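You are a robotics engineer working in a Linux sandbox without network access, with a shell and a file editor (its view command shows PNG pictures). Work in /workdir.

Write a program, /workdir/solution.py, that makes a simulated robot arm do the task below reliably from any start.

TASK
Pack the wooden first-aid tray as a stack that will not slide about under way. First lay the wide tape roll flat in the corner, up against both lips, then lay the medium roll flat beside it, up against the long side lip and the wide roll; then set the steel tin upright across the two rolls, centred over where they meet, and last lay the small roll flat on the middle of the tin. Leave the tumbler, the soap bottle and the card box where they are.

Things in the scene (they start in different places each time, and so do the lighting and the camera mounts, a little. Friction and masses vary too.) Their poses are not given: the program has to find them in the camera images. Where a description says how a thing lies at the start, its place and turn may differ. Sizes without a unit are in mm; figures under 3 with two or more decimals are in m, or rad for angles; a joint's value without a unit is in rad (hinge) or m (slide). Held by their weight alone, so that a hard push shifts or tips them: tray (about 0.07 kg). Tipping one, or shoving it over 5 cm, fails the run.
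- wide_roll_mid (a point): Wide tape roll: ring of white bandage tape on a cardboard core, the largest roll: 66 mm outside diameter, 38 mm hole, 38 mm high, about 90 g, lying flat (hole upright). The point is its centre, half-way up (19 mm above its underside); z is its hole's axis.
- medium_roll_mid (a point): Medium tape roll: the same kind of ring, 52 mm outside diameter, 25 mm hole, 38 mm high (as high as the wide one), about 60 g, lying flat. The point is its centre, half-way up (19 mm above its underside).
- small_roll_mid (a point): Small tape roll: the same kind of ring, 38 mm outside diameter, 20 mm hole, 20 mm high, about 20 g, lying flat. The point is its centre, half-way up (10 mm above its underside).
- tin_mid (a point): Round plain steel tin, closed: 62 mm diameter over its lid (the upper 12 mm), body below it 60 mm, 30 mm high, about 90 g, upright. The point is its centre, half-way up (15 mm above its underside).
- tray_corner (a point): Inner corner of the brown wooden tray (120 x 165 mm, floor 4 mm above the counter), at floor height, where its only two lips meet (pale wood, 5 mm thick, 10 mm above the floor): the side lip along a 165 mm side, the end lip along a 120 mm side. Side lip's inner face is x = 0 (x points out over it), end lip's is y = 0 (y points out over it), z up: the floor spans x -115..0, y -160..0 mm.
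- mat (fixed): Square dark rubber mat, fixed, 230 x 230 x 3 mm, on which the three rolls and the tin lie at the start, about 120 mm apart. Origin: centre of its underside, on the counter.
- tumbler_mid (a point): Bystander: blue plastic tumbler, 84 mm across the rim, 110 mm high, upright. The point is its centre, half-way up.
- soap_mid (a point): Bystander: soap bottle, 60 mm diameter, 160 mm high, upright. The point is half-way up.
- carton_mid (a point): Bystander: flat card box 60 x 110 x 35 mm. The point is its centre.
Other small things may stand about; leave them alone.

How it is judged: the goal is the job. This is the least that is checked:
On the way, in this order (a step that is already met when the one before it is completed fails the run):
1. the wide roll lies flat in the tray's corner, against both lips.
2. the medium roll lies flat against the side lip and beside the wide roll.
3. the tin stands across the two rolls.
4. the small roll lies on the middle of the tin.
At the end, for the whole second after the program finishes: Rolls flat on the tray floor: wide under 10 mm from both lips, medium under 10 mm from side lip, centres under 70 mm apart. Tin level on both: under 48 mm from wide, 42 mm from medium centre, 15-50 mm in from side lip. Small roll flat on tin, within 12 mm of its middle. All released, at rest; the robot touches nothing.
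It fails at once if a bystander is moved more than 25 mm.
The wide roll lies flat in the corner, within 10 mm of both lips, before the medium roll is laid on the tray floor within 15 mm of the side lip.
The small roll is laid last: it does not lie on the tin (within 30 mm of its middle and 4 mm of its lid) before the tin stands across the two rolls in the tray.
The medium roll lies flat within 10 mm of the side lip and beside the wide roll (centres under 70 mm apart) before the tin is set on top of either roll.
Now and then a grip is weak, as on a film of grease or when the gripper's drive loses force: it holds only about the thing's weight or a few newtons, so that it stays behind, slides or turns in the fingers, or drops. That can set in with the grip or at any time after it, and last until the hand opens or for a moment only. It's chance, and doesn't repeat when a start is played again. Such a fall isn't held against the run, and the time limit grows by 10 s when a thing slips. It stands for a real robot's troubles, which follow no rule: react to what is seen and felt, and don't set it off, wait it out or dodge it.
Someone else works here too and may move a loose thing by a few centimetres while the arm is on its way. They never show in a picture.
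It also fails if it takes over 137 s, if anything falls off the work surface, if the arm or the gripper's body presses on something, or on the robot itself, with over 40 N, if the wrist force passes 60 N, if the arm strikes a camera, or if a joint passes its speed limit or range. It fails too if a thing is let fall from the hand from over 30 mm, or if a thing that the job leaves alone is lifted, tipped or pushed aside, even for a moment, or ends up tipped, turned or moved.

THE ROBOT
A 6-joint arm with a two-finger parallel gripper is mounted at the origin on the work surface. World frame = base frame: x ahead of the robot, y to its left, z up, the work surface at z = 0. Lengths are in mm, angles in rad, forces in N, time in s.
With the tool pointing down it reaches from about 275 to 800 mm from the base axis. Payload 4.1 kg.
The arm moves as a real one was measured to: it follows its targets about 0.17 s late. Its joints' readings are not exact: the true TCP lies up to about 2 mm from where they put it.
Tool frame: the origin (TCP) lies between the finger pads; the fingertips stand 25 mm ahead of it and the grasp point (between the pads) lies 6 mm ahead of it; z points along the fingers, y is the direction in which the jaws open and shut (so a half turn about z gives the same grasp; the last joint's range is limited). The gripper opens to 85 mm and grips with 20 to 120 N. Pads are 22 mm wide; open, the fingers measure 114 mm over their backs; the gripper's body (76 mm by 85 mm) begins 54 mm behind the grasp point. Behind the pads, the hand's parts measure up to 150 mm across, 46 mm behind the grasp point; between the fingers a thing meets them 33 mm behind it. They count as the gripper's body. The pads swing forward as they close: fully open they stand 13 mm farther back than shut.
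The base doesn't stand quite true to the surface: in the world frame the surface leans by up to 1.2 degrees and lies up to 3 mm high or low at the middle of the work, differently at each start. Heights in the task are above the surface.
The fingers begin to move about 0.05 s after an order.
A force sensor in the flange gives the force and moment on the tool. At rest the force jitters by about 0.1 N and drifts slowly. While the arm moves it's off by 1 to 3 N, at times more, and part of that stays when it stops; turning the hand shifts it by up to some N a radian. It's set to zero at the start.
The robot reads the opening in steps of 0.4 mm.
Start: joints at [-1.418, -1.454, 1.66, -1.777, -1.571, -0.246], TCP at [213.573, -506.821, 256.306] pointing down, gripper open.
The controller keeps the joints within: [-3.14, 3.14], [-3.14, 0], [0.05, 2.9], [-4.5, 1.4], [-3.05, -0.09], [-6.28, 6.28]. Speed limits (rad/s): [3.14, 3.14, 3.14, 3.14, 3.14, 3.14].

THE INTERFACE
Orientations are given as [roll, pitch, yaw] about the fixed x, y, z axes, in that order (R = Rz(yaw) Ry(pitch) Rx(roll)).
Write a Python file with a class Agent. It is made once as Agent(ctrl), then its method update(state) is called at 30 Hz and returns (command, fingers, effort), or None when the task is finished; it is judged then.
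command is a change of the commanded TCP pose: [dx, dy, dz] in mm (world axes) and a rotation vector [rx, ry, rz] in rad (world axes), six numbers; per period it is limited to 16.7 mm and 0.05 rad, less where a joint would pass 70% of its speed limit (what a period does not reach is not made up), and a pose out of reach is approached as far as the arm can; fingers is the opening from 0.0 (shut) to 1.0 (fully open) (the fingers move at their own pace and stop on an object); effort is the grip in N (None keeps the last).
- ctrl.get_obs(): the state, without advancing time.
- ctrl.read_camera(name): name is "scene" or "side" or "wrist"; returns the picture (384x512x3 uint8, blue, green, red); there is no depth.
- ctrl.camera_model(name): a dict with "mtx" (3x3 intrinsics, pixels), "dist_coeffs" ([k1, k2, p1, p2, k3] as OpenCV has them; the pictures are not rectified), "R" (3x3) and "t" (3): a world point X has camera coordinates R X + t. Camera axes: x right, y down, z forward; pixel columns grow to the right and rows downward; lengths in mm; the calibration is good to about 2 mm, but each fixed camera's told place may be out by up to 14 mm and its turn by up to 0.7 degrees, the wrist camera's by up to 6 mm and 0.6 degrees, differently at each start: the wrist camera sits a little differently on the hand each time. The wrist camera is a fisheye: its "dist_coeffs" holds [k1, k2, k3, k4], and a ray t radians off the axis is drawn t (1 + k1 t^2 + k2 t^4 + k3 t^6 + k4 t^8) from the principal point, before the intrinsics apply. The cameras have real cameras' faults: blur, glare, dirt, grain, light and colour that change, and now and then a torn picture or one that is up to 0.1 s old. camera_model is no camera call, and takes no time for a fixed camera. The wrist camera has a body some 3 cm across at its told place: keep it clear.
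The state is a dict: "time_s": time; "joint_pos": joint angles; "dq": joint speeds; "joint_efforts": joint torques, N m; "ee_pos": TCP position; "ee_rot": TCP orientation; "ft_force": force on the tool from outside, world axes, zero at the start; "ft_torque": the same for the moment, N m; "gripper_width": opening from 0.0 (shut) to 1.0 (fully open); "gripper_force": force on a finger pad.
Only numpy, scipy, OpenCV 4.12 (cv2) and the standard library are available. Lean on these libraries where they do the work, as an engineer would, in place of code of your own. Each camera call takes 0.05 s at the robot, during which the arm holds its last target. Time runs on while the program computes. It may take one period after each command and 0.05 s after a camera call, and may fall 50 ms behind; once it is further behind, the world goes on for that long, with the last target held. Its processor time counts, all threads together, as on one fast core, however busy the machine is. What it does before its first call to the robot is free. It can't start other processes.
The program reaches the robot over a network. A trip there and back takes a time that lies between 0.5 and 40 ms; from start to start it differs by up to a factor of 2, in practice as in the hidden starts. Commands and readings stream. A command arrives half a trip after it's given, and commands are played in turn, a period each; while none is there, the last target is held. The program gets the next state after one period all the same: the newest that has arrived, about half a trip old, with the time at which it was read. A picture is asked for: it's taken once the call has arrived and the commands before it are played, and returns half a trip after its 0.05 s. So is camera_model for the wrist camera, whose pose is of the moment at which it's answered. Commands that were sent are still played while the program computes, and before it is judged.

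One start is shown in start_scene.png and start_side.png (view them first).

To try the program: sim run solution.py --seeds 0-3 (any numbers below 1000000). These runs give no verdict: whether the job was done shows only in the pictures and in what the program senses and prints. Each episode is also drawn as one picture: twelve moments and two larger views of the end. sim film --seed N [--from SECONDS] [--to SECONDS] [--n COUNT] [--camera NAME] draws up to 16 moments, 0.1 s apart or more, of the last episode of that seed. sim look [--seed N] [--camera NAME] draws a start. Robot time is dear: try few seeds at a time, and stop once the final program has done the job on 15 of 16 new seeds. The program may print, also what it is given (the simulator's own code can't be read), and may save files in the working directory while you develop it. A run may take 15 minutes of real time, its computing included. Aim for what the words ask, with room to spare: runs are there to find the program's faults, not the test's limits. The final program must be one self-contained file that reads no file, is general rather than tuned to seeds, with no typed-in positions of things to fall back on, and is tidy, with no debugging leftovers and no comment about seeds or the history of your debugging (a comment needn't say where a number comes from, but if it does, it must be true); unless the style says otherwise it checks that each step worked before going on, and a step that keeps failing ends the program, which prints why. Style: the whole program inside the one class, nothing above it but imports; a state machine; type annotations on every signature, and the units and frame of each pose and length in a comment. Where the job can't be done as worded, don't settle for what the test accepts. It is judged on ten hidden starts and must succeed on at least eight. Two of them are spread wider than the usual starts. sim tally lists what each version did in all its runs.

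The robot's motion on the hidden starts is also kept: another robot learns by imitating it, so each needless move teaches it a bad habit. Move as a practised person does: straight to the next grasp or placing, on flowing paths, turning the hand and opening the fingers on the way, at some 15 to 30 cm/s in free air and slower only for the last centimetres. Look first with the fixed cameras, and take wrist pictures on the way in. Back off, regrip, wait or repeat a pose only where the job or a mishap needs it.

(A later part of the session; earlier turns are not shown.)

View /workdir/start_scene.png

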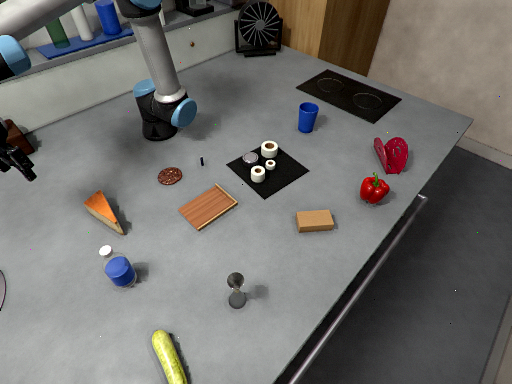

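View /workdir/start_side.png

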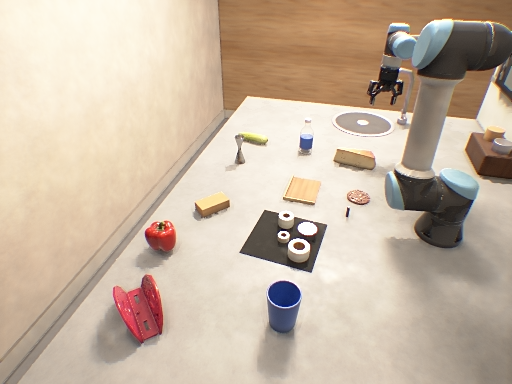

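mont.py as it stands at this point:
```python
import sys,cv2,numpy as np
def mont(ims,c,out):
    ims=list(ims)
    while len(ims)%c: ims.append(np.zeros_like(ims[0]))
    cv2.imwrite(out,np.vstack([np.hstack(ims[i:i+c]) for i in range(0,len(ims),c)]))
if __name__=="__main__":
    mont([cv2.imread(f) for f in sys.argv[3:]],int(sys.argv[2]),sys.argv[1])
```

```bash
cd /workdir; cat > part_head.py <<'E'
from types import SimpleNamespace
from typing import Any, Generator, Iterator, Optional, Sequence

import cv2
import numpy as np
from scipy.linalg import block_diag
from scipy.spatial.transform import Rotation


class Agent:
    """Packs the first-aid tray: wide roll, medium roll, tin, small roll.

    Lengths are in mm, angles in rad, forces in N and times in s. Positions are in the world
    (base) frame unless a comment says otherwise. A hand pose is [x, y, z, yaw] of the TCP with
    the tool pointing down. A spot is [x, y, h] of the middle of a thing's underside: x and y in
    the world frame, h above the counter.
    """

    # The things, in packing order: outer radius, hole radius, height (mm).
    THINGS = {"wide roll": (33.0, 19.0, 38.0), "medium roll": (26.0, 12.5, 38.0),
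              "tin": (31.0, 0.0, 30.0), "small roll": (19.0, 10.0, 20.0)}
    MAT_HALF, MAT_TOP = 115.0, 3.0               # mm: half side, top above the counter
    TRAY_HALF = np.array([60.0, 82.5])           # mm, tray frame (origin at its middle)
    TRAY_CORNER = np.array([55.0, 77.5])         # mm, tray frame: where the lips' inner faces meet
    TRAY_FLOOR, LIP_TOP = 4.0, 14.0              # mm above the counter
    BAND_RADIUS, BAND_LOW, BAND_HIGH = 38.0, 152.0, 190.0  # mm: bright wrist band, above the TCP
    FULL_OPENING = 85.0                          # mm
    CAMERAS = ("scene", "side", "wrist")
    FIXED = CAMERAS[:2]
    RATE = 30.0                                  # commands per second
E
cat > part_vision.py <<'E'

    # ------------------------------------------------------------------ cameras

    def _open_camera(self, name: str) -> SimpleNamespace:
        """Told model of a camera, with maps that rectify its pictures to the pinhole K.

        R and centre (mm) are in the world frame, or in the tool frame for the wrist camera.
        """
        model = self.ctrl.camera_model(name)
        mtx, dist, rot, shift = (np.array(model[k], float) for k in ("mtx", "dist_coeffs", "R", "t"))
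        centre, pinhole = -rot.T @ shift, mtx
        if name == "wrist":
            tool = Rotation.from_euler("xyz", self.obs["ee_rot"]).as_matrix()
            rot, centre = rot @ tool, tool.T @ (centre - self.obs["ee_pos"])
            pinhole = np.array([[100.0, 0.0, 63.5], [0.0, 100.0, 49.5], [0.0, 0.0, 1.0]])
            maps = cv2.fisheye.initUndistortRectifyMap(mtx, dist, np.eye(3), pinhole, (128, 100), cv2.CV_16SC2)
        else:
            maps = cv2.initUndistortRectifyMap(mtx, dist, None, pinhole, (512, 384), cv2.CV_16SC2)
        return SimpleNamespace(K=pinhole, R=rot, centre=centre, maps=maps)

    def _make_view(self, name: str, picture: np.ndarray, obs: dict, velocity: np.ndarray) -> SimpleNamespace:
        """A rectified picture, its gradients, and the hand's state (velocity in mm/s) at its time."""
        camera = self.cameras[name]
        rot, centre = camera.R, camera.centre
        if name == "wrist":
            tool = Rotation.from_euler("xyz", obs["ee_rot"]).as_matrix()
            rot, centre = rot @ tool.T, obs["ee_pos"] + tool @ centre
            picture = cv2.blur(picture, (3, 3))
        colour = cv2.remap(picture, *camera.maps, cv2.INTER_CUBIC, borderMode=cv2.BORDER_REPLICATE)
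        colour = cv2.GaussianBlur(colour.astype(np.float32), (3, 3), 0.55)
        rows, cols = colour.shape[:2]
        counter = np.median(colour[rows // 3::6, cols // 4:3 * cols // 4:6].reshape(-1, 3), axis=0)
        blue, green, red = (c / np.float32(max(m, 40.0)) for c, m in zip(cv2.split(colour), counter))
        grey = (blue + 2 * green + red) / 4
        warmth = cv2.GaussianBlur((red - blue) / (grey + 0.5), (3, 3), 0.6)
        # Each gradient lies half a pixel up and left of its pixel.
        step = np.array([[-0.5, 0.5], [-0.5, 0.5]], np.float32)
        gradient = cv2.merge([cv2.filter2D(c, -1, k) for c in (grey, warmth) for k in (step, step.T)])
        noise = np.median(np.abs(gradient[::7, ::7]).reshape(-1, 4), axis=0)[::2]
        return SimpleNamespace(name=name, K=camera.K, R=rot, centre=centre, grey=grey, warmth=warmth,
                               gradient=gradient, faint=0.02 + 2.0 * noise, hand=self._hand_pose(obs),
                               opening=obs["gripper_width"] * self.FULL_OPENING, velocity=velocity)

    def _project(self, view: SimpleNamespace, points: np.ndarray, calib: Optional[np.ndarray] = None) -> np.ndarray:
        """Pixels of world points (mm), with the camera's estimated mounting error taken out."""
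        first = 6 * self.CAMERAS.index(view.name)
        error = (self.calib if calib is None else calib)[first:first + 6]
        matrix = view.K @ cv2.Rodrigues(error[3:])[0] @ view.R
        matrix = np.c_[matrix, -matrix @ (view.centre + view.R.T @ error[:3])]
        return cv2.perspectiveTransform(points.reshape(-1, 1, 3), matrix).reshape(*points.shape[:-1], 2)

    def _world(self, spots: np.ndarray, calib: Optional[np.ndarray] = None) -> np.ndarray:
        """World points (mm) of spots over the estimated counter plane."""
        level, *slope = (self.calib if calib is None else calib)[18:21]
        points = np.array(spots, float)
        points[..., 2] += level + (points[..., :2] - [self.MID_REACH, 0.0]) @ slope
        return points

    def _fuse(self, sightings: list, anchor: np.ndarray, spread: np.ndarray, on_counter: bool) -> Optional[np.ndarray]:
        """Kalman update of the calibration and of one point, from (view, pixel, covariance) sightings.

        The point's prior is anchor (mm; a spot if on_counter, else world) with covariance spread
        (mm^2). Returns its estimate, or None if no sighting is plausible.
        """
        state, cov, used = np.r_[self.calib, anchor], block_diag(self.calib_cov, spread), False
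        for view, pixel, noise in sightings:
            trials = np.vstack([state, state + 1e-4 * np.eye(len(state))])
            pixels = np.array([self._project(view, self._world(s[-3:], s) if on_counter else s[-3:], s)
                               for s in trials])
            jac = (pixels[1:] - pixels[0]).T / 1e-4
            miss, weight = pixel - pixels[0], np.linalg.inv(jac @ cov @ jac.T + noise)
            if miss @ weight @ miss < 25.0:
                gain = cov @ jac.T @ weight
                state, cov, used = state + gain @ miss, cov - gain @ jac @ cov, True
        self.calib, self.calib_cov = state[:-3], (cov + cov.T)[:-3, :-3] / 2
        return state[-3:] if used else None

    # ------------------------------------------------------------------ shapes

    @staticmethod
    def _turn(yaw: float) -> np.ndarray:
        """Rotation by yaw (rad) about z."""
        cos, sin = np.cos(yaw), np.sin(yaw)
        return np.array([[cos, -sin, 0.0], [sin, cos, 0.0], [0.0, 0.0, 1.0]])

    @staticmethod
    def _line(start: Sequence, end: Sequence, bright: Sequence, count: int, tags: Sequence) -> np.ndarray:
        """Outline rows along a straight edge (mm, the shape's frame)."""
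        points = np.linspace(start, end, count + 2)[1:-1]
        along = np.subtract(end, start) / np.linalg.norm(np.subtract(end, start))
        return np.c_[points, np.tile(np.r_[along, bright, tags], (count, 1))]

    @staticmethod
    def _arc(radius: float, z: float, middle: float, half: float, bright: Sequence, tags: Sequence) -> np.ndarray:
        """Outline rows on a level arc (mm, rad, the shape's frame); bright is (outward, upward)."""
        count = max(int(half * np.sqrt(radius) * 1.8), 1)
        angle = middle + half * ((2 * np.arange(count) + 1) / count - 1)
        cos, sin, one = np.cos(angle), np.sin(angle), np.ones(count)
        return np.c_[radius * cos, radius * sin, z * one, -sin, cos, 0 * one,
                     bright[0] * cos, bright[0] * sin, bright[1] * one, np.tile(tags, (count, 1))]

    def _flanks(self, radius: float, low: float, high: float, eye: np.ndarray, outward: float,
                tags: Sequence) -> list:
        """Outline rows on the two sides of an upright cylinder seen from eye (mm, the shape's frame)."""
        facing, half = np.arctan2(eye[1], eye[0]), np.arccos(min(radius / np.hypot(*eye[:2]), 1.0))
        sides = [self._turn(facing + s * half)[:, 0] for s in (-1, 1)]
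        return [self._line(radius * e + [0, 0, low], radius * e + [0, 0, high], outward * e,
                           int((high - low) / 6), tags) for e in sides]

    def _outline(self, name: str, eye: np.ndarray) -> np.ndarray:
        """The edges of a shape seen from eye (mm, the shape's frame).

        Each row: point (3), tangent (3), direction of the brighter side (3), and the tags:
        channel (0 grey, 1 warmth), whether the brighter side is certain, and the group of edges
        that blur swells alike.
        """
        facing, rows = np.arctan2(eye[1], eye[0]), []
        if name in ("mat", "tray"):
            half = np.r_[self.TRAY_HALF, 0.0] if name == "tray" else self.MAT_HALF * np.array([1.0, 1.0, 0.0])
            for out in np.array([[1.0, 0, 0], [0, 1.0, 0], [-1.0, 0, 0], [0, -1.0, 0]]):
                along, lip = half * np.abs(out[[1, 0, 2]]), name == "tray" and out.sum() > 0
                top = self.LIP_TOP if lip else self.TRAY_FLOOR if name == "tray" else self.MAT_TOP
                middle = half * out + [0, 0, 0.0 if (eye - half * out) @ out > 0 else top]
                rows.append(self._line(middle - along, middle + along, out, 24, (0, 1, 0)) if name == "mat" else
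                            self._line(middle - along, middle + along, -out, 20, (1, 1, 0)))
                for side in (-1, 1) if lip else ():
                    middle = (half - 2.5 + 3.0 * side) * out + [0, 0, top]
                    rows.append(self._line(middle - along, middle + along, -side * out, 14, (0, 1, 1)))
        elif name == "band":
            radius, half = self.BAND_RADIUS, (self.BAND_HIGH - self.BAND_LOW) / 2
            rows = [self._arc(radius, half, facing, 1.3, (0, -1), (0, 1, 0)),
                    self._arc(radius, -half, facing, 1.3, (0, 1), (0, 1, 0)),
                    *self._flanks(radius, half, half + 36, eye, 1, (0, 1, 1)),
                    *self._flanks(radius, -half - 60, -half - 14, eye, 1, (0, 1, 2))]
        else:
            radius, hole, height = self.THINGS[name]
            near, white = np.arccos(min(radius / np.hypot(*eye[:2]), 1.0)), hole > 0
            rows = [self._arc(radius, height, facing + np.pi, np.pi - near, (-1, 0), (0, white, 0)),
                    *self._flanks(radius, 0.0, height, eye, -1, (0, white, 1))]
            if white:
                rows += [self._arc(radius, 0.0, facing, near, (-1, 0), (0, 1, 0)),
                         self._arc(hole + 1.0, height, facing, np.pi, (1, 0), (0, 1, 2))]
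            else:
                rows += [self._arc(radius, height, facing, near, (-1, 0), (0, 0, 0))]
        return np.vstack(rows)

    @staticmethod
    def _tip_reach(opening: float) -> float:
        """How far the fingertips stand ahead of the TCP (mm) at an opening (mm); the pads swing on links."""
        return float(np.sqrt(57.5 ** 2 - (opening / 2 - 5.5) ** 2)) - 32.2

    def _hand_cylinders(self, pose: np.ndarray, opening: float) -> np.ndarray:
        """The hand as upright cylinders [x, y, radius, bottom, top] (mm, world); the camera comes last."""
        tip, pad = -self._tip_reach(opening), opening / 2
        finger = np.array([[-5.0, pad + 7, 7.0, tip, tip + 40], [5.0, pad + 7, 7.0, tip, tip + 40],
                           [0.0, pad + 12, 15.0, tip + 36, tip + 56], [0.0, 36 + pad / 2, 19.0, tip + 50, 75.0],
                           [0.0, 14 + pad / 2, 19.0, tip + 52, 75.0]])
        parts = np.vstack([finger, finger * [1, -1, 1, 1, 1], [0, 0, 40, 48, 330], [78, 0, 24, 95, 140]])
        parts[:, :2] = parts[:, :2] @ self._turn(pose[3])[:2, :2].T + pose[:2]
        parts[:, 3:] += pose[2]
        return parts

    def _thing_cylinders(self, without: Optional[str]) -> np.ndarray:
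        """The known rolls and tin, but for one, as cylinders [x, y, radius, bottom, top] (mm, world)."""
        known = [(self._world(self.spots[n]), size) for n, size in self.THINGS.items()
                 if n != without and n in self.spots]
        return np.array([[*p[:2], size[0], p[2], p[2] + size[2]] for p, size in known]).reshape(-1, 5)

    @staticmethod
    def _hidden(points: np.ndarray, eye: np.ndarray, cylinders: np.ndarray) -> np.ndarray:
        """Which points one of the upright cylinders hides from an eye above them (mm, world)."""
        drift = ((eye[:2] - points[:, :2]) / (eye[2] - points[:, 2:]))[:, None]
        to_axis = cylinders[:, :2] - points[:, None, :2]
        low, high = np.maximum(cylinders[:, 3] - points[:, 2:], 0.0), np.minimum(cylinders[:, 4], eye[2]) - points[:, 2:]
        rise = np.clip((to_axis * drift).sum(2) / ((drift ** 2).sum(2) + 1e-9), low, high)
        passes = np.linalg.norm(to_axis - rise[..., None] * drift, axis=2)
        return ((passes < cylinders[:, 2] + 2.0) & (high > low + 1.0)).any(1)

    # ------------------------------------------------------------------ edge matching

    def _edges(self, view: SimpleNamespace, name: str, origin: np.ndarray, rot: np.ndarray) -> SimpleNamespace:
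        """The unhidden edge points (mm, world) of a shape at origin (mm, world), with picture normals."""
        rows = self._outline(name, rot.T @ (view.centre - origin))
        points = origin + rows[:, :3] @ rot.T
        pixels, along, bright = self._project(
            view, np.stack([points, points + rows[:, 3:6] @ rot.T, points + rows[:, 6:9] @ rot.T]))
        normals = (along - pixels)[:, ::-1] * [1, -1]
        normals *= (np.sign((normals * (bright - pixels)).sum(1)) / (np.hypot(*normals.T) + 1e-9))[:, None]
        keep = ((pixels > 2) & (pixels < np.array(view.grey.shape[::-1]) - 3)).all(1)
        if name != "band":
            screens = np.vstack([self._hand_cylinders(view.hand, view.opening)[:-1], self._thing_cylinders(name)])
            keep &= ~self._hidden(points, view.centre, screens)
        channel, signed, group = rows[keep, 9:].astype(int).T
        return SimpleNamespace(points=points[keep], pixels=pixels[keep], normals=normals[keep], channel=channel,
                               signed=signed > 0, group=group, total=len(rows))

    @staticmethod
    def _slopes(view: SimpleNamespace, edges: SimpleNamespace, pixels: np.ndarray, mode: int) -> tuple:
        """Picture gradient across and along the edges at pixels[trial, edge], in units of a faint edge."""
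        both = cv2.remap(view.gradient, pixels.astype(np.float32) + 0.5, None, mode)
        gx, gy = (np.where(edges.channel > 0, both[..., 2 + i], both[..., i]) for i in (0, 1))
        nx, ny = (edges.normals.T / view.faint[edges.channel]).astype(np.float32)
        return gx * nx + gy * ny, gx * ny - gy * nx

    def _scores(self, view: SimpleNamespace, name: str, origin: np.ndarray, rot: np.ndarray,
                shifts: np.ndarray) -> np.ndarray:
        """How well (up to 1) a shape's outline matches a view at each shift from origin (mm, world)."""
        edges = self._edges(view, name, origin, rot)
        if len(edges.points) < 8:
            return np.zeros(len(shifts))
        pixels = self._project(view, edges.points.astype(np.float32) + shifts[:, None].astype(np.float32))
        across, along = self._slopes(view, edges, pixels, cv2.INTER_LINEAR)
        agree = (np.where(edges.signed, np.maximum(across, 0), across) ** 2 - along ** 2) / (across ** 2 + along ** 2 + 1)
        return np.maximum(agree, -0.2).sum(1) / max(len(edges.points), 0.6 * edges.total)

    def _fit(self, view: SimpleNamespace, name: str, origin: np.ndarray, rot: np.ndarray) -> Optional[SimpleNamespace]:
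        """Robust sub-pixel fit of an outline that lies within two pixels of origin (mm, world).

        Gives the origin's pixel and its covariance, a yaw correction (rad) and the share of edges found.
        """
        edges = self._edges(view, name, origin, rot)
        count = len(edges.points)
        if count < 0.3 * edges.total:
            return None
        swept = self._project(view, origin + (edges.points - origin) @ self._turn(0.01).T) - edges.pixels
        turning = (swept * edges.normals).sum(1) / 0.01 * (name in ("mat", "tray"))
        design = np.c_[edges.normals, turning, np.eye(3)[edges.group]]
        offsets = np.linspace(-3.0, 3.0, 31)[:, None]
        across, along = self._slopes(view, edges, edges.pixels + offsets[..., None] * edges.normals, cv2.INTER_CUBIC)
        across = np.where(edges.signed, np.maximum(across, 0), np.abs(across))
        clarity = across ** 2 / (across ** 2 + 2 * along ** 2 + 1)
        solution = np.zeros(6)
        for slack in (1.0, 0.8, 0.6, 0.5, 0.4, 0.4, 0.4):
            pull = across ** 2 * np.exp(-((offsets - design @ solution) / (0.9 + slack)) ** 4) + 1e-9
            pull /= pull.sum(0)
            found = (pull * offsets).sum(0)
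            weight = (pull * clarity).sum(0) / (1 + ((found - design @ solution) / slack) ** 4)
            cov = np.linalg.inv(design.T * weight @ design + np.diag([0.01, 0.01, 1.0, 2.0, 2.0, 2.0]))
            solution = cov @ design.T @ (weight * found)
        return SimpleNamespace(pixel=self._project(view, origin) + solution[:2], yaw=solution[2], swell=solution[3:],
                               cov=0.4 ** 2 * cov[:2, :2] + 0.18 ** 2 * np.eye(2), share=weight.sum() / count)

    @staticmethod
    def _grid(reach: float, step: float) -> np.ndarray:
        """Level shifts (mm) on a grid, out to a radius."""
        ticks = step * np.arange(-int(reach / step), int(reach / step) + 1)
        shifts = np.stack(np.meshgrid(ticks, ticks, [0.0]), -1).reshape(-1, 3)
        return shifts[np.linalg.norm(shifts, axis=1) <= reach]

    def _search(self, views: list, name: str, spot: np.ndarray, reach: float,
                yaws: Sequence = (0.0,)) -> tuple[float, np.ndarray, float]:
        """Score, spot (mm) and yaw (rad) of a shape's best match in the views within reach (mm) of a spot."""
        shifts = self._grid(reach, 2.5 if name in self.THINGS else 3.0)
        scores = np.array([np.mean([self._scores(v, name, self._world(spot), self._turn(yaw), shifts) for v in views], 0)
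                           for yaw in yaws])
        if name in self.THINGS:
            level = self._world(spot)[2] + 10.0
            for x, y, radius, bottom, top in self._thing_cylinders(name):
                if bottom < level < top:
                    scores[:, np.hypot(*(spot + shifts - [x, y, 0]).T[:2]) < radius] = 0.0
        turn, shift = np.unravel_index(scores.argmax(), scores.shape)
        return float(scores[turn, shift]), spot + shifts[shift], yaws[turn]

    # ------------------------------------------------------------------ finding things

    def _plan_view(self, view: SimpleNamespace, channel: np.ndarray, height: float) -> np.ndarray:
        """A channel of a view resampled on the work area's grid, at a height (mm) above the counter."""
        pixels = self._project(view, self._world(self.area + [0, 0, height])).astype(np.float32)
        return cv2.remap(channel, pixels, None, cv2.INTER_LINEAR, borderMode=cv2.BORDER_REPLICATE)

    def _spot_slab(self, views: list, name: str) -> tuple[np.ndarray, float]:
        """Rough spot (mm) and yaw (rad) of the dark mat or the warm-coloured tray, anywhere in reach."""
        if name == "mat":
            half, period = np.full(2, self.MAT_HALF), np.pi / 2
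            plan = sum(-np.log(np.clip(self._plan_view(v, v.grey, 0.0), 0.2, 1.0)) for v in views)
        else:
            half, period = self.TRAY_HALF, np.pi
            plan = sum(np.clip(self._plan_view(v, v.warmth, self.TRAY_FLOOR), 0.0, 0.3) for v in views)
        ticks = self.CELL * np.arange(-32, 33)
        cells = np.stack(np.meshgrid(ticks, ticks, indexing="ij"), -1)
        distance = np.linalg.norm(self.area, axis=2)
        in_reach = ((distance > self.REACH[0]) & (distance < self.REACH[1])).astype(np.uint8)
        matches = []
        for yaw in np.arange(0.0, period - 0.01, np.pi / 24):
            beyond = (np.abs(cells @ self._turn(yaw)[:2, :2]) - half).max(2)
            inner, outer = (beyond < 0) & (beyond > -30), (beyond > 0) & (beyond < 25)
            response = cv2.filter2D(plan, -1, inner / inner.sum() - outer / outer.sum())
            _, peak, _, (col, row) = cv2.minMaxLoc(response, in_reach)
            matches.append((peak, row, col, yaw))
        _, row, col, yaw = max(matches)
        return self.area[row, col], yaw

    def _pin_down(self, views: list, name: str, spot: np.ndarray, reach: float, yaws: Sequence = (0.0,)) -> bool:
        """Fits a shape in each view within reach (mm) of a spot and records where it lies, if it is there."""
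        fits = []
        for view in views:
            _, start, yaw = self._search([view], name, spot, reach + 8.0 * (view.name == "wrist"), yaws)
            fit = self._fit(view, name, self._world(start), self._turn(yaw))
            if fit and fit.share > self.SEEN:
                fits.append((view, fit, yaw + fit.yaw))
        fits.sort(key=lambda f: (f[0].name == "wrist", -f[1].share))
        sightings = [(v, f.pixel, f.cov + (v.name == "wrist") * self._smear(v, self._world(spot))) for v, f, _ in fits]
        found = self._fuse(sightings, spot, np.diag([30.0, 30.0, 0.5]) ** 2, True)
        if found is None:
            return False
        self.spots[name] = np.r_[found[:2], spot[2]]
        self.yaws[name] = float(np.average([yaw for _, _, yaw in fits], weights=[f.share ** 2 for _, f, _ in fits]))
        return True

    def _smear(self, view: SimpleNamespace, point: np.ndarray) -> np.ndarray:
        """Pixel covariance at a point (mm, world) from the hand's motion and the picture's unsure age."""
        blur = self._project(view, point + 0.05 * view.velocity) - self._project(view, point)
        return np.outer(blur, blur) + (view.name == "wrist") * 0.4 ** 2 * np.eye(2)

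    def _sight_on_hand(self, view: SimpleNamespace, name: str, origin: np.ndarray, reach: float) -> Optional[tuple]:
        """Sighting of a shape that moves with the hand, within reach (mm) of origin (mm, world)."""
        shifts = self._grid(reach, 2.0) @ view.R
        start = origin + shifts[self._scores(view, name, origin, np.eye(3), shifts).argmax()]
        fit = self._fit(view, name, start, np.eye(3))
        return (view, fit.pixel, fit.cov + self._smear(view, origin)) if fit and fit.share > 0.5 else None

    def _sight_band(self, views: list) -> int:
        """Calibrates the fixed cameras on the wrist's bright band; returns how many of them saw it."""
        seen = 0
        for view in views[:2]:
            origin = view.hand[:3] + [0, 0, (self.BAND_LOW + self.BAND_HIGH) / 2]
            sighting = self._sight_on_hand(view, "band", origin, 30.0)
            seen += bool(sighting) and self._fuse([sighting], origin, 0.4 ** 2 * np.eye(3), False) is not None
        return seen

    def _find_slab(self, views: list, name: str) -> bool:
        """Finds the mat or the tray anywhere in reach."""
        spot, yaw = self._spot_slab(views, name)
        turns = np.linspace(-0.1, 0.1, 5)
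        if name == "tray":
            yaw = max((yaw, yaw - np.pi),
                      key=lambda y: sum(self._search([v], name, spot, 27.0, y + turns)[0] for v in views))
        return self._pin_down(views, name, spot, 27.0, yaw + turns)

    def _sweep(self, views: list, name: str, centres: np.ndarray) -> tuple[float, np.ndarray]:
        """Score and spot (mm) of a thing's best match around spots that lie up to 75 mm apart."""
        return max((self._search(views, name, c, 54.0)[:2] for c in centres), key=lambda match: match[0])

    def _find_on_mat(self, views: list, name: str) -> bool:
        """Finds a roll or the tin anywhere on the mat."""
        centres = self.spots["mat"] + self._grid(100.0, 70.0) @ self._turn(self.yaws["mat"]).T + [0, 0, self.MAT_TOP]
        return self._pin_down(views, name, self._sweep(views, name, centres)[1], 5.0)
E
cat > offl.py <<'E'
import pickle,time,sys,cv2,numpy as np
from mont import mont
cv2.setNumThreads(1); np.set_printoptions(precision=2,suppress=True,linewidth=200)
exec(open('part_head.py').read()+"    MID_REACH=500.;REACH=(275,800);CELL=6.;SEEN=.35\n"+open('part_vision.py').read())
class Off(Agent):
    def __init__(s,models,st):
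        s.ctrl=SimpleNamespace(camera_model=lambda n:models[n]); s.obs=st
        s.cameras={n:s._open_camera(n) for n in s.CAMERAS}
        s.calib=np.zeros(21); s.calib_cov=np.diag(np.r_[[6]*3,[.005]*3,[6]*3,[.005]*3,[3]*3,[.005]*3,2,.01,.01]**2)
        s.spots={};s.yaws={}; s.fl=[]
        s.area=np.stack(np.meshgrid(np.arange(60,930,s.CELL),np.arange(-750,750,s.CELL),[0.],indexing='ij'),-1)[:,:,0]
    def _hand_pose(s,o): return np.r_[o['ee_pos'],o['ee_rot'][2]]
    def _fit(s,v,n,o,r):
        f=super()._fit(v,n,o,r); s.fl.append((v,n,o,s._edges(v,n,o,r).pixels-s._project(v,o),f)); return f
def draw(v,n,o,px,f,S=200):
    k=S/(2*max(np.abs(px-px.mean(0)).max()+4,12)); c=f.pixel+px.mean(0)
    M=np.array([[k,0,S/2-k*c[0]],[0,k,S/2-k*c[1]]])
    im=cv2.cvtColor(np.clip(cv2.warpAffine(v.grey,M,(S,S),flags=cv2.INTER_CUBIC)*120,0,255).astype(np.uint8),8)
    for p in (px+f.pixel)*k+M[:,2]: cv2.circle(im,tuple(p.round().astype(int)),1,(0,0,255),-1)
    cv2.putText(im,f'{v.name[:2]} {n[:4]} {f.share:.2f}',(2,12),0,.45,(0,255,0)); return im
if __name__=="__main__":
  ims=[];sw={}
  for seed in range(24):
    d=pickle.load(open(f'data/s_{seed}.pkl','rb')); a=Off({n:d[n][1] for n in Agent.CAMERAS},d['st'])
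    t=time.time(); V=[a._make_view(n,d[n][0][0],d['st'],np.zeros(3)) for n in a.FIXED]; t1=time.time()
    ok=[a._find_slab(V,'mat'),a._find_slab(V,'tray')]; t2=time.time()
    ok+=[a._find_on_mat(V,n) for n in('wide roll','medium roll','small roll','tin')]
    print(seed,np.array(ok)*1,np.array([f[4].share if f[4] else 0 for f in a.fl]),np.array([t1-t,t2-t1,time.time()-t2]),a.spots.get('tray'),round(a.yaws['tray'],2),a.calib[18:]*[1,57,57])
    for f in a.fl:
        if f[4]: sw.setdefault((f[1],f[0].name),[]).append(np.r_[f[4].swell,f[4].pixel-a._project(f[0],a._world(a.spots[f[1]]))] if f[1] in a.spots else np.zeros(5))
    ims+=[draw(*f,S=160) for f in a.fl if f[4]]
  for k,v in sw.items(): print(k,np.mean(v,0),np.std(v,0))
  mont(ims[:144],12,'m.png');mont(ims[144:],12,'m2.png')
E
OMP_NUM_THREADS=1 python3 offl.py
```

View /workdir/m2.png

```text
0 [1 1 1 1 1 1] [0.84 0.78 0.66 0.86 0.86 0.95 0.6  0.95 0.77 0.94 0.68 0.74] [0.03 0.21 0.26] [ 480.1 -104.7    0. ] -0.48 [ 0.13 -0.11  0.93]
1 [1 1 1 1 1 1] [0.92 0.75 0.88 0.78 0.9  0.77 0.91 0.9  0.75 0.88 0.87 0.72] [0.02 0.18 0.27] [566.75 227.9    0.  ] 0.45 [-0.26 -0.77  0.21]
2 [1 1 1 1 1 1] [0.83 0.76 0.86 0.8  0.93 0.96 0.85 0.96 0.89 0.95 0.79 0.71] [0.02 0.17 0.27] [ 435.2  -294.92    0.  ] -0.41 [0.05 0.   0.9 ]
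3 [1 1 1 1 1 1] [0.83 0.74 0.89 0.59 0.94 0.91 0.93 0.92 0.9  0.79 0.86 0.56] [0.02 0.18 0.25] [470.59 268.24   0.  ] 0.09 [-0.4   0.68 -0.08]
4 [1 1 1 1 1 1] [0.73 0.75 0.88 0.7  0.8  0.86 0.8  0.88 0.84 0.85 0.71 0.78] [0.01 0.17 0.26] [ 529.52 -122.18    0.  ] -0.42 [ 0.27 -0.48  0.24]
5 [1 1 1 1 1 1] [0.94 0.79 0.69 0.84 0.88 0.97 0.87 0.93 0.82 0.87 0.81 0.64] [0.02 0.16 0.24] [397.35 269.4    0.  ] -0.2 [-0.13  0.09  0.7 ]
6 [1 1 1 1 1 1] [0.82 0.81 0.73 0.73 0.87 0.92 0.89 0.92 0.78 0.88 0.68 0.81] [0.01 0.16 0.26] [ 442.67 -242.32    0.  ] -0.12 [ 0.05 -0.09  0.36]
7 [1 1 1 1 1 1] [0.87 0.83 0.86 0.9  0.92 0.94 0.92 0.9  0.91 0.84 0.89 0.68] [0.01 0.17 0.26] [512.29 137.91   0.  ] -0.27 [0.4  0.21 0.65]
8 [1 1 1 1 1 1] [0.9  0.79 0.83 0.86 0.93 0.91 0.95 0.89 0.94 0.85 0.78 0.81] [0.02 0.17 0.27] [ 537.93 -149.47    0.  ] 0.29 [-0.12 -0.1  -0.44]
9 [1 1 1 1 1 1] [0.92 0.8  0.84 0.88 0.93 0.85 0.88 0.92 0.88 0.84 0.88 0.77] [0.01 0.17 0.25] [467.24 275.23   0.  ] 0.28 [-0.53 -0.63  0.18]
10 [1 1 1 1 1 1] [0.86 0.79 0.92 0.82 0.88 0.94 0.93 0.92 0.68 0.93 0.78 0.7 ] [0.01 0.18 0.26] [ 602.35 -282.16    0.  ] -0.35 [ 0.05 -0.48  0.71]
11 [1 1 1 1 1 1] [0.95 0.84 0.84 0.83 0.95 0.94 0.94 0.95 0.92 0.88 0.83 0.74] [0.01 0.17 0.28] [441.04 -69.43   0.  ] -0.47 [-0.16  0.26 -0.31]
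12 [1 1 1 1 1 1] [0.88 0.87 0.76 0.76 0.93 0.89 0.95 0.65 0.92 0.81 0.85 0.82] [0.02 0.18 0.26] [549.82 261.87   0.  ] -0.32 [-0.37  0.49 -0.73]
13 [1 1 1 1 1 1] [0.91 0.77 0.85 0.83 0.94 0.9  0.93 0.92 0.87 0.91 0.75 0.75] [0.01 0.17 0.28] [523.64 300.23   0.  ] -0.24 [ 0.   -0.34  0.15]
14 [1 1 1 1 1 1] [0.95 0.84 0.76 0.86 0.96 0.79 0.93 0.86 0.96 0.77 0.79 0.77] [0.02 0.19 0.27] [442.01 124.88   0.  ] 0.36 [ 0.5   0.45 -0.06]
15 [1 1 1 1 1 1] [0.76 0.84 0.88 0.79 0.96 0.86 0.96 0.93 0.92 0.91 0.72 0.84] [0.02 0.18 0.27] [ 516.2  -107.93    0.  ] -0.46 [-0.49 -0.17  0.71]
16 [1 1 1 1 1 1] [0.87 0.85 0.87 0.84 0.94 0.85 0.95 0.87 0.88 0.68 0.86 0.83] [0.01 0.19 0.29] [519.31 113.25   0.  ] -0.15 [ 0.44  0.04 -0.16]
17 [1 1 1 1 1 1] [0.87 0.67 0.93 0.75 0.88 0.93 0.86 0.94 0.68 0.9  0.74 0.76] [0.01 0.18 0.29] [ 565.81 -317.46    0.  ] -0.13 [0.39 0.52 0.68]
18 [1 1 1 1 1 1] [0.88 0.66 0.86 0.84 0.95 0.86 0.95 0.86 0.92 0.79 0.86 0.72] [0.01 0.19 0.27] [463.16  77.94   0.  ] -0.42 [-0.53  0.34  0.31]
19 [1 1 1 1 1 1] [0.91 0.78 0.93 0.8  0.95 0.89 0.95 0.75 0.85 0.72 0.86 0.8 ] [0.02 0.19 0.29] [532.56 112.04   0.  ] -0.44 [0.44 0.38 0.4 ]
20 [1 1 1 1 1 1] [0.89 0.88 0.75 0.85 0.95 0.71 0.95 0.89 0.92 0.68 0.78 0.86] [0.02 0.2  0.28] [498.53 173.08   0.  ] 0.02 [-0.02  0.67 -0.81]
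21 [1 1 1 1 1 1] [0.9  0.68 0.81 0.72 0.94 0.79 0.93 0.8  0.83 0.87 0.65 0.67] [0.02 0.18 0.27] [504.36 -72.4    0.  ] -0.41 [-0.12 -0.4   0.08]
22 [1 1 1 1 1 1] [0.94 0.85 0.92 0.79 0.94 0.95 0.93 0.9  0.92 0.89 0.87 0.71] [0.02 0.17 0.25] [554.55 226.07   0.  ] 0.15 [ 0.08 -0.38 -0.05]
23 [1 1 1 1 1 1] [0.87 0.85 0.92 0.84 0.94 0.91 0.94 0.9  0.92 0.86 0.78 0.67] [0.02 0.17 0.25] [ 470.99 -151.65    0.  ] -0.38 [ 0.25  0.26 -0.45]
('mat', 'scene') [-0.12  0.    0.   -0.18 -0.07] [0.39 0.   0.   0.74 1.06]
('mat', 'side') [-0.17  0.    0.    0.15 -0.19] [0.28 0.   0.   0.64 1.07]
('tray', 'scene') [ 0.24 -0.12  0.   -0.04 -0.16] [0.24 0.1  0.   0.19 0.38]
('tray', 'side') [ 0.45 -0.17  0.    0.21  0.13] [0.14 0.13 0.   0.41 0.29]
('wide roll', 'scene') [ 0.28  0.18 -0.49 -0.09 -0.17] [0.11 0.09 0.09 0.12 0.23]
('wide roll', 'side') [ 0.24  0.09 -0.44  0.1  -0.01] [0.07 0.1  0.06 0.27 0.21]
('medium roll', 'scene') [ 0.21  0.12 -0.49 -0.03 -0.09] [0.08 0.09 0.08 0.1  0.2 ]
('medium roll', 'side') [ 0.2   0.03 -0.44  0.03 -0.01] [0.06 0.08 0.08 0.17 0.22]
('small roll', 'scene') [ 0.22  0.14 -0.52 -0.03 -0.09] [0.07 0.06 0.05 0.09 0.16]
('small roll', 'side') [ 0.19  0.13 -0.48  0.02 -0.04] [0.06 0.05 0.06 0.11 0.11]
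('tin', 'scene') [-0.02  0.21  0.   -0.01  0.07] [0.08 0.07 0.   0.05 0.07]
('tin', 'side') [-0.05  0.23  0.   -0.    0.09] [0.08 0.07 0.   0.06 0.08]
```

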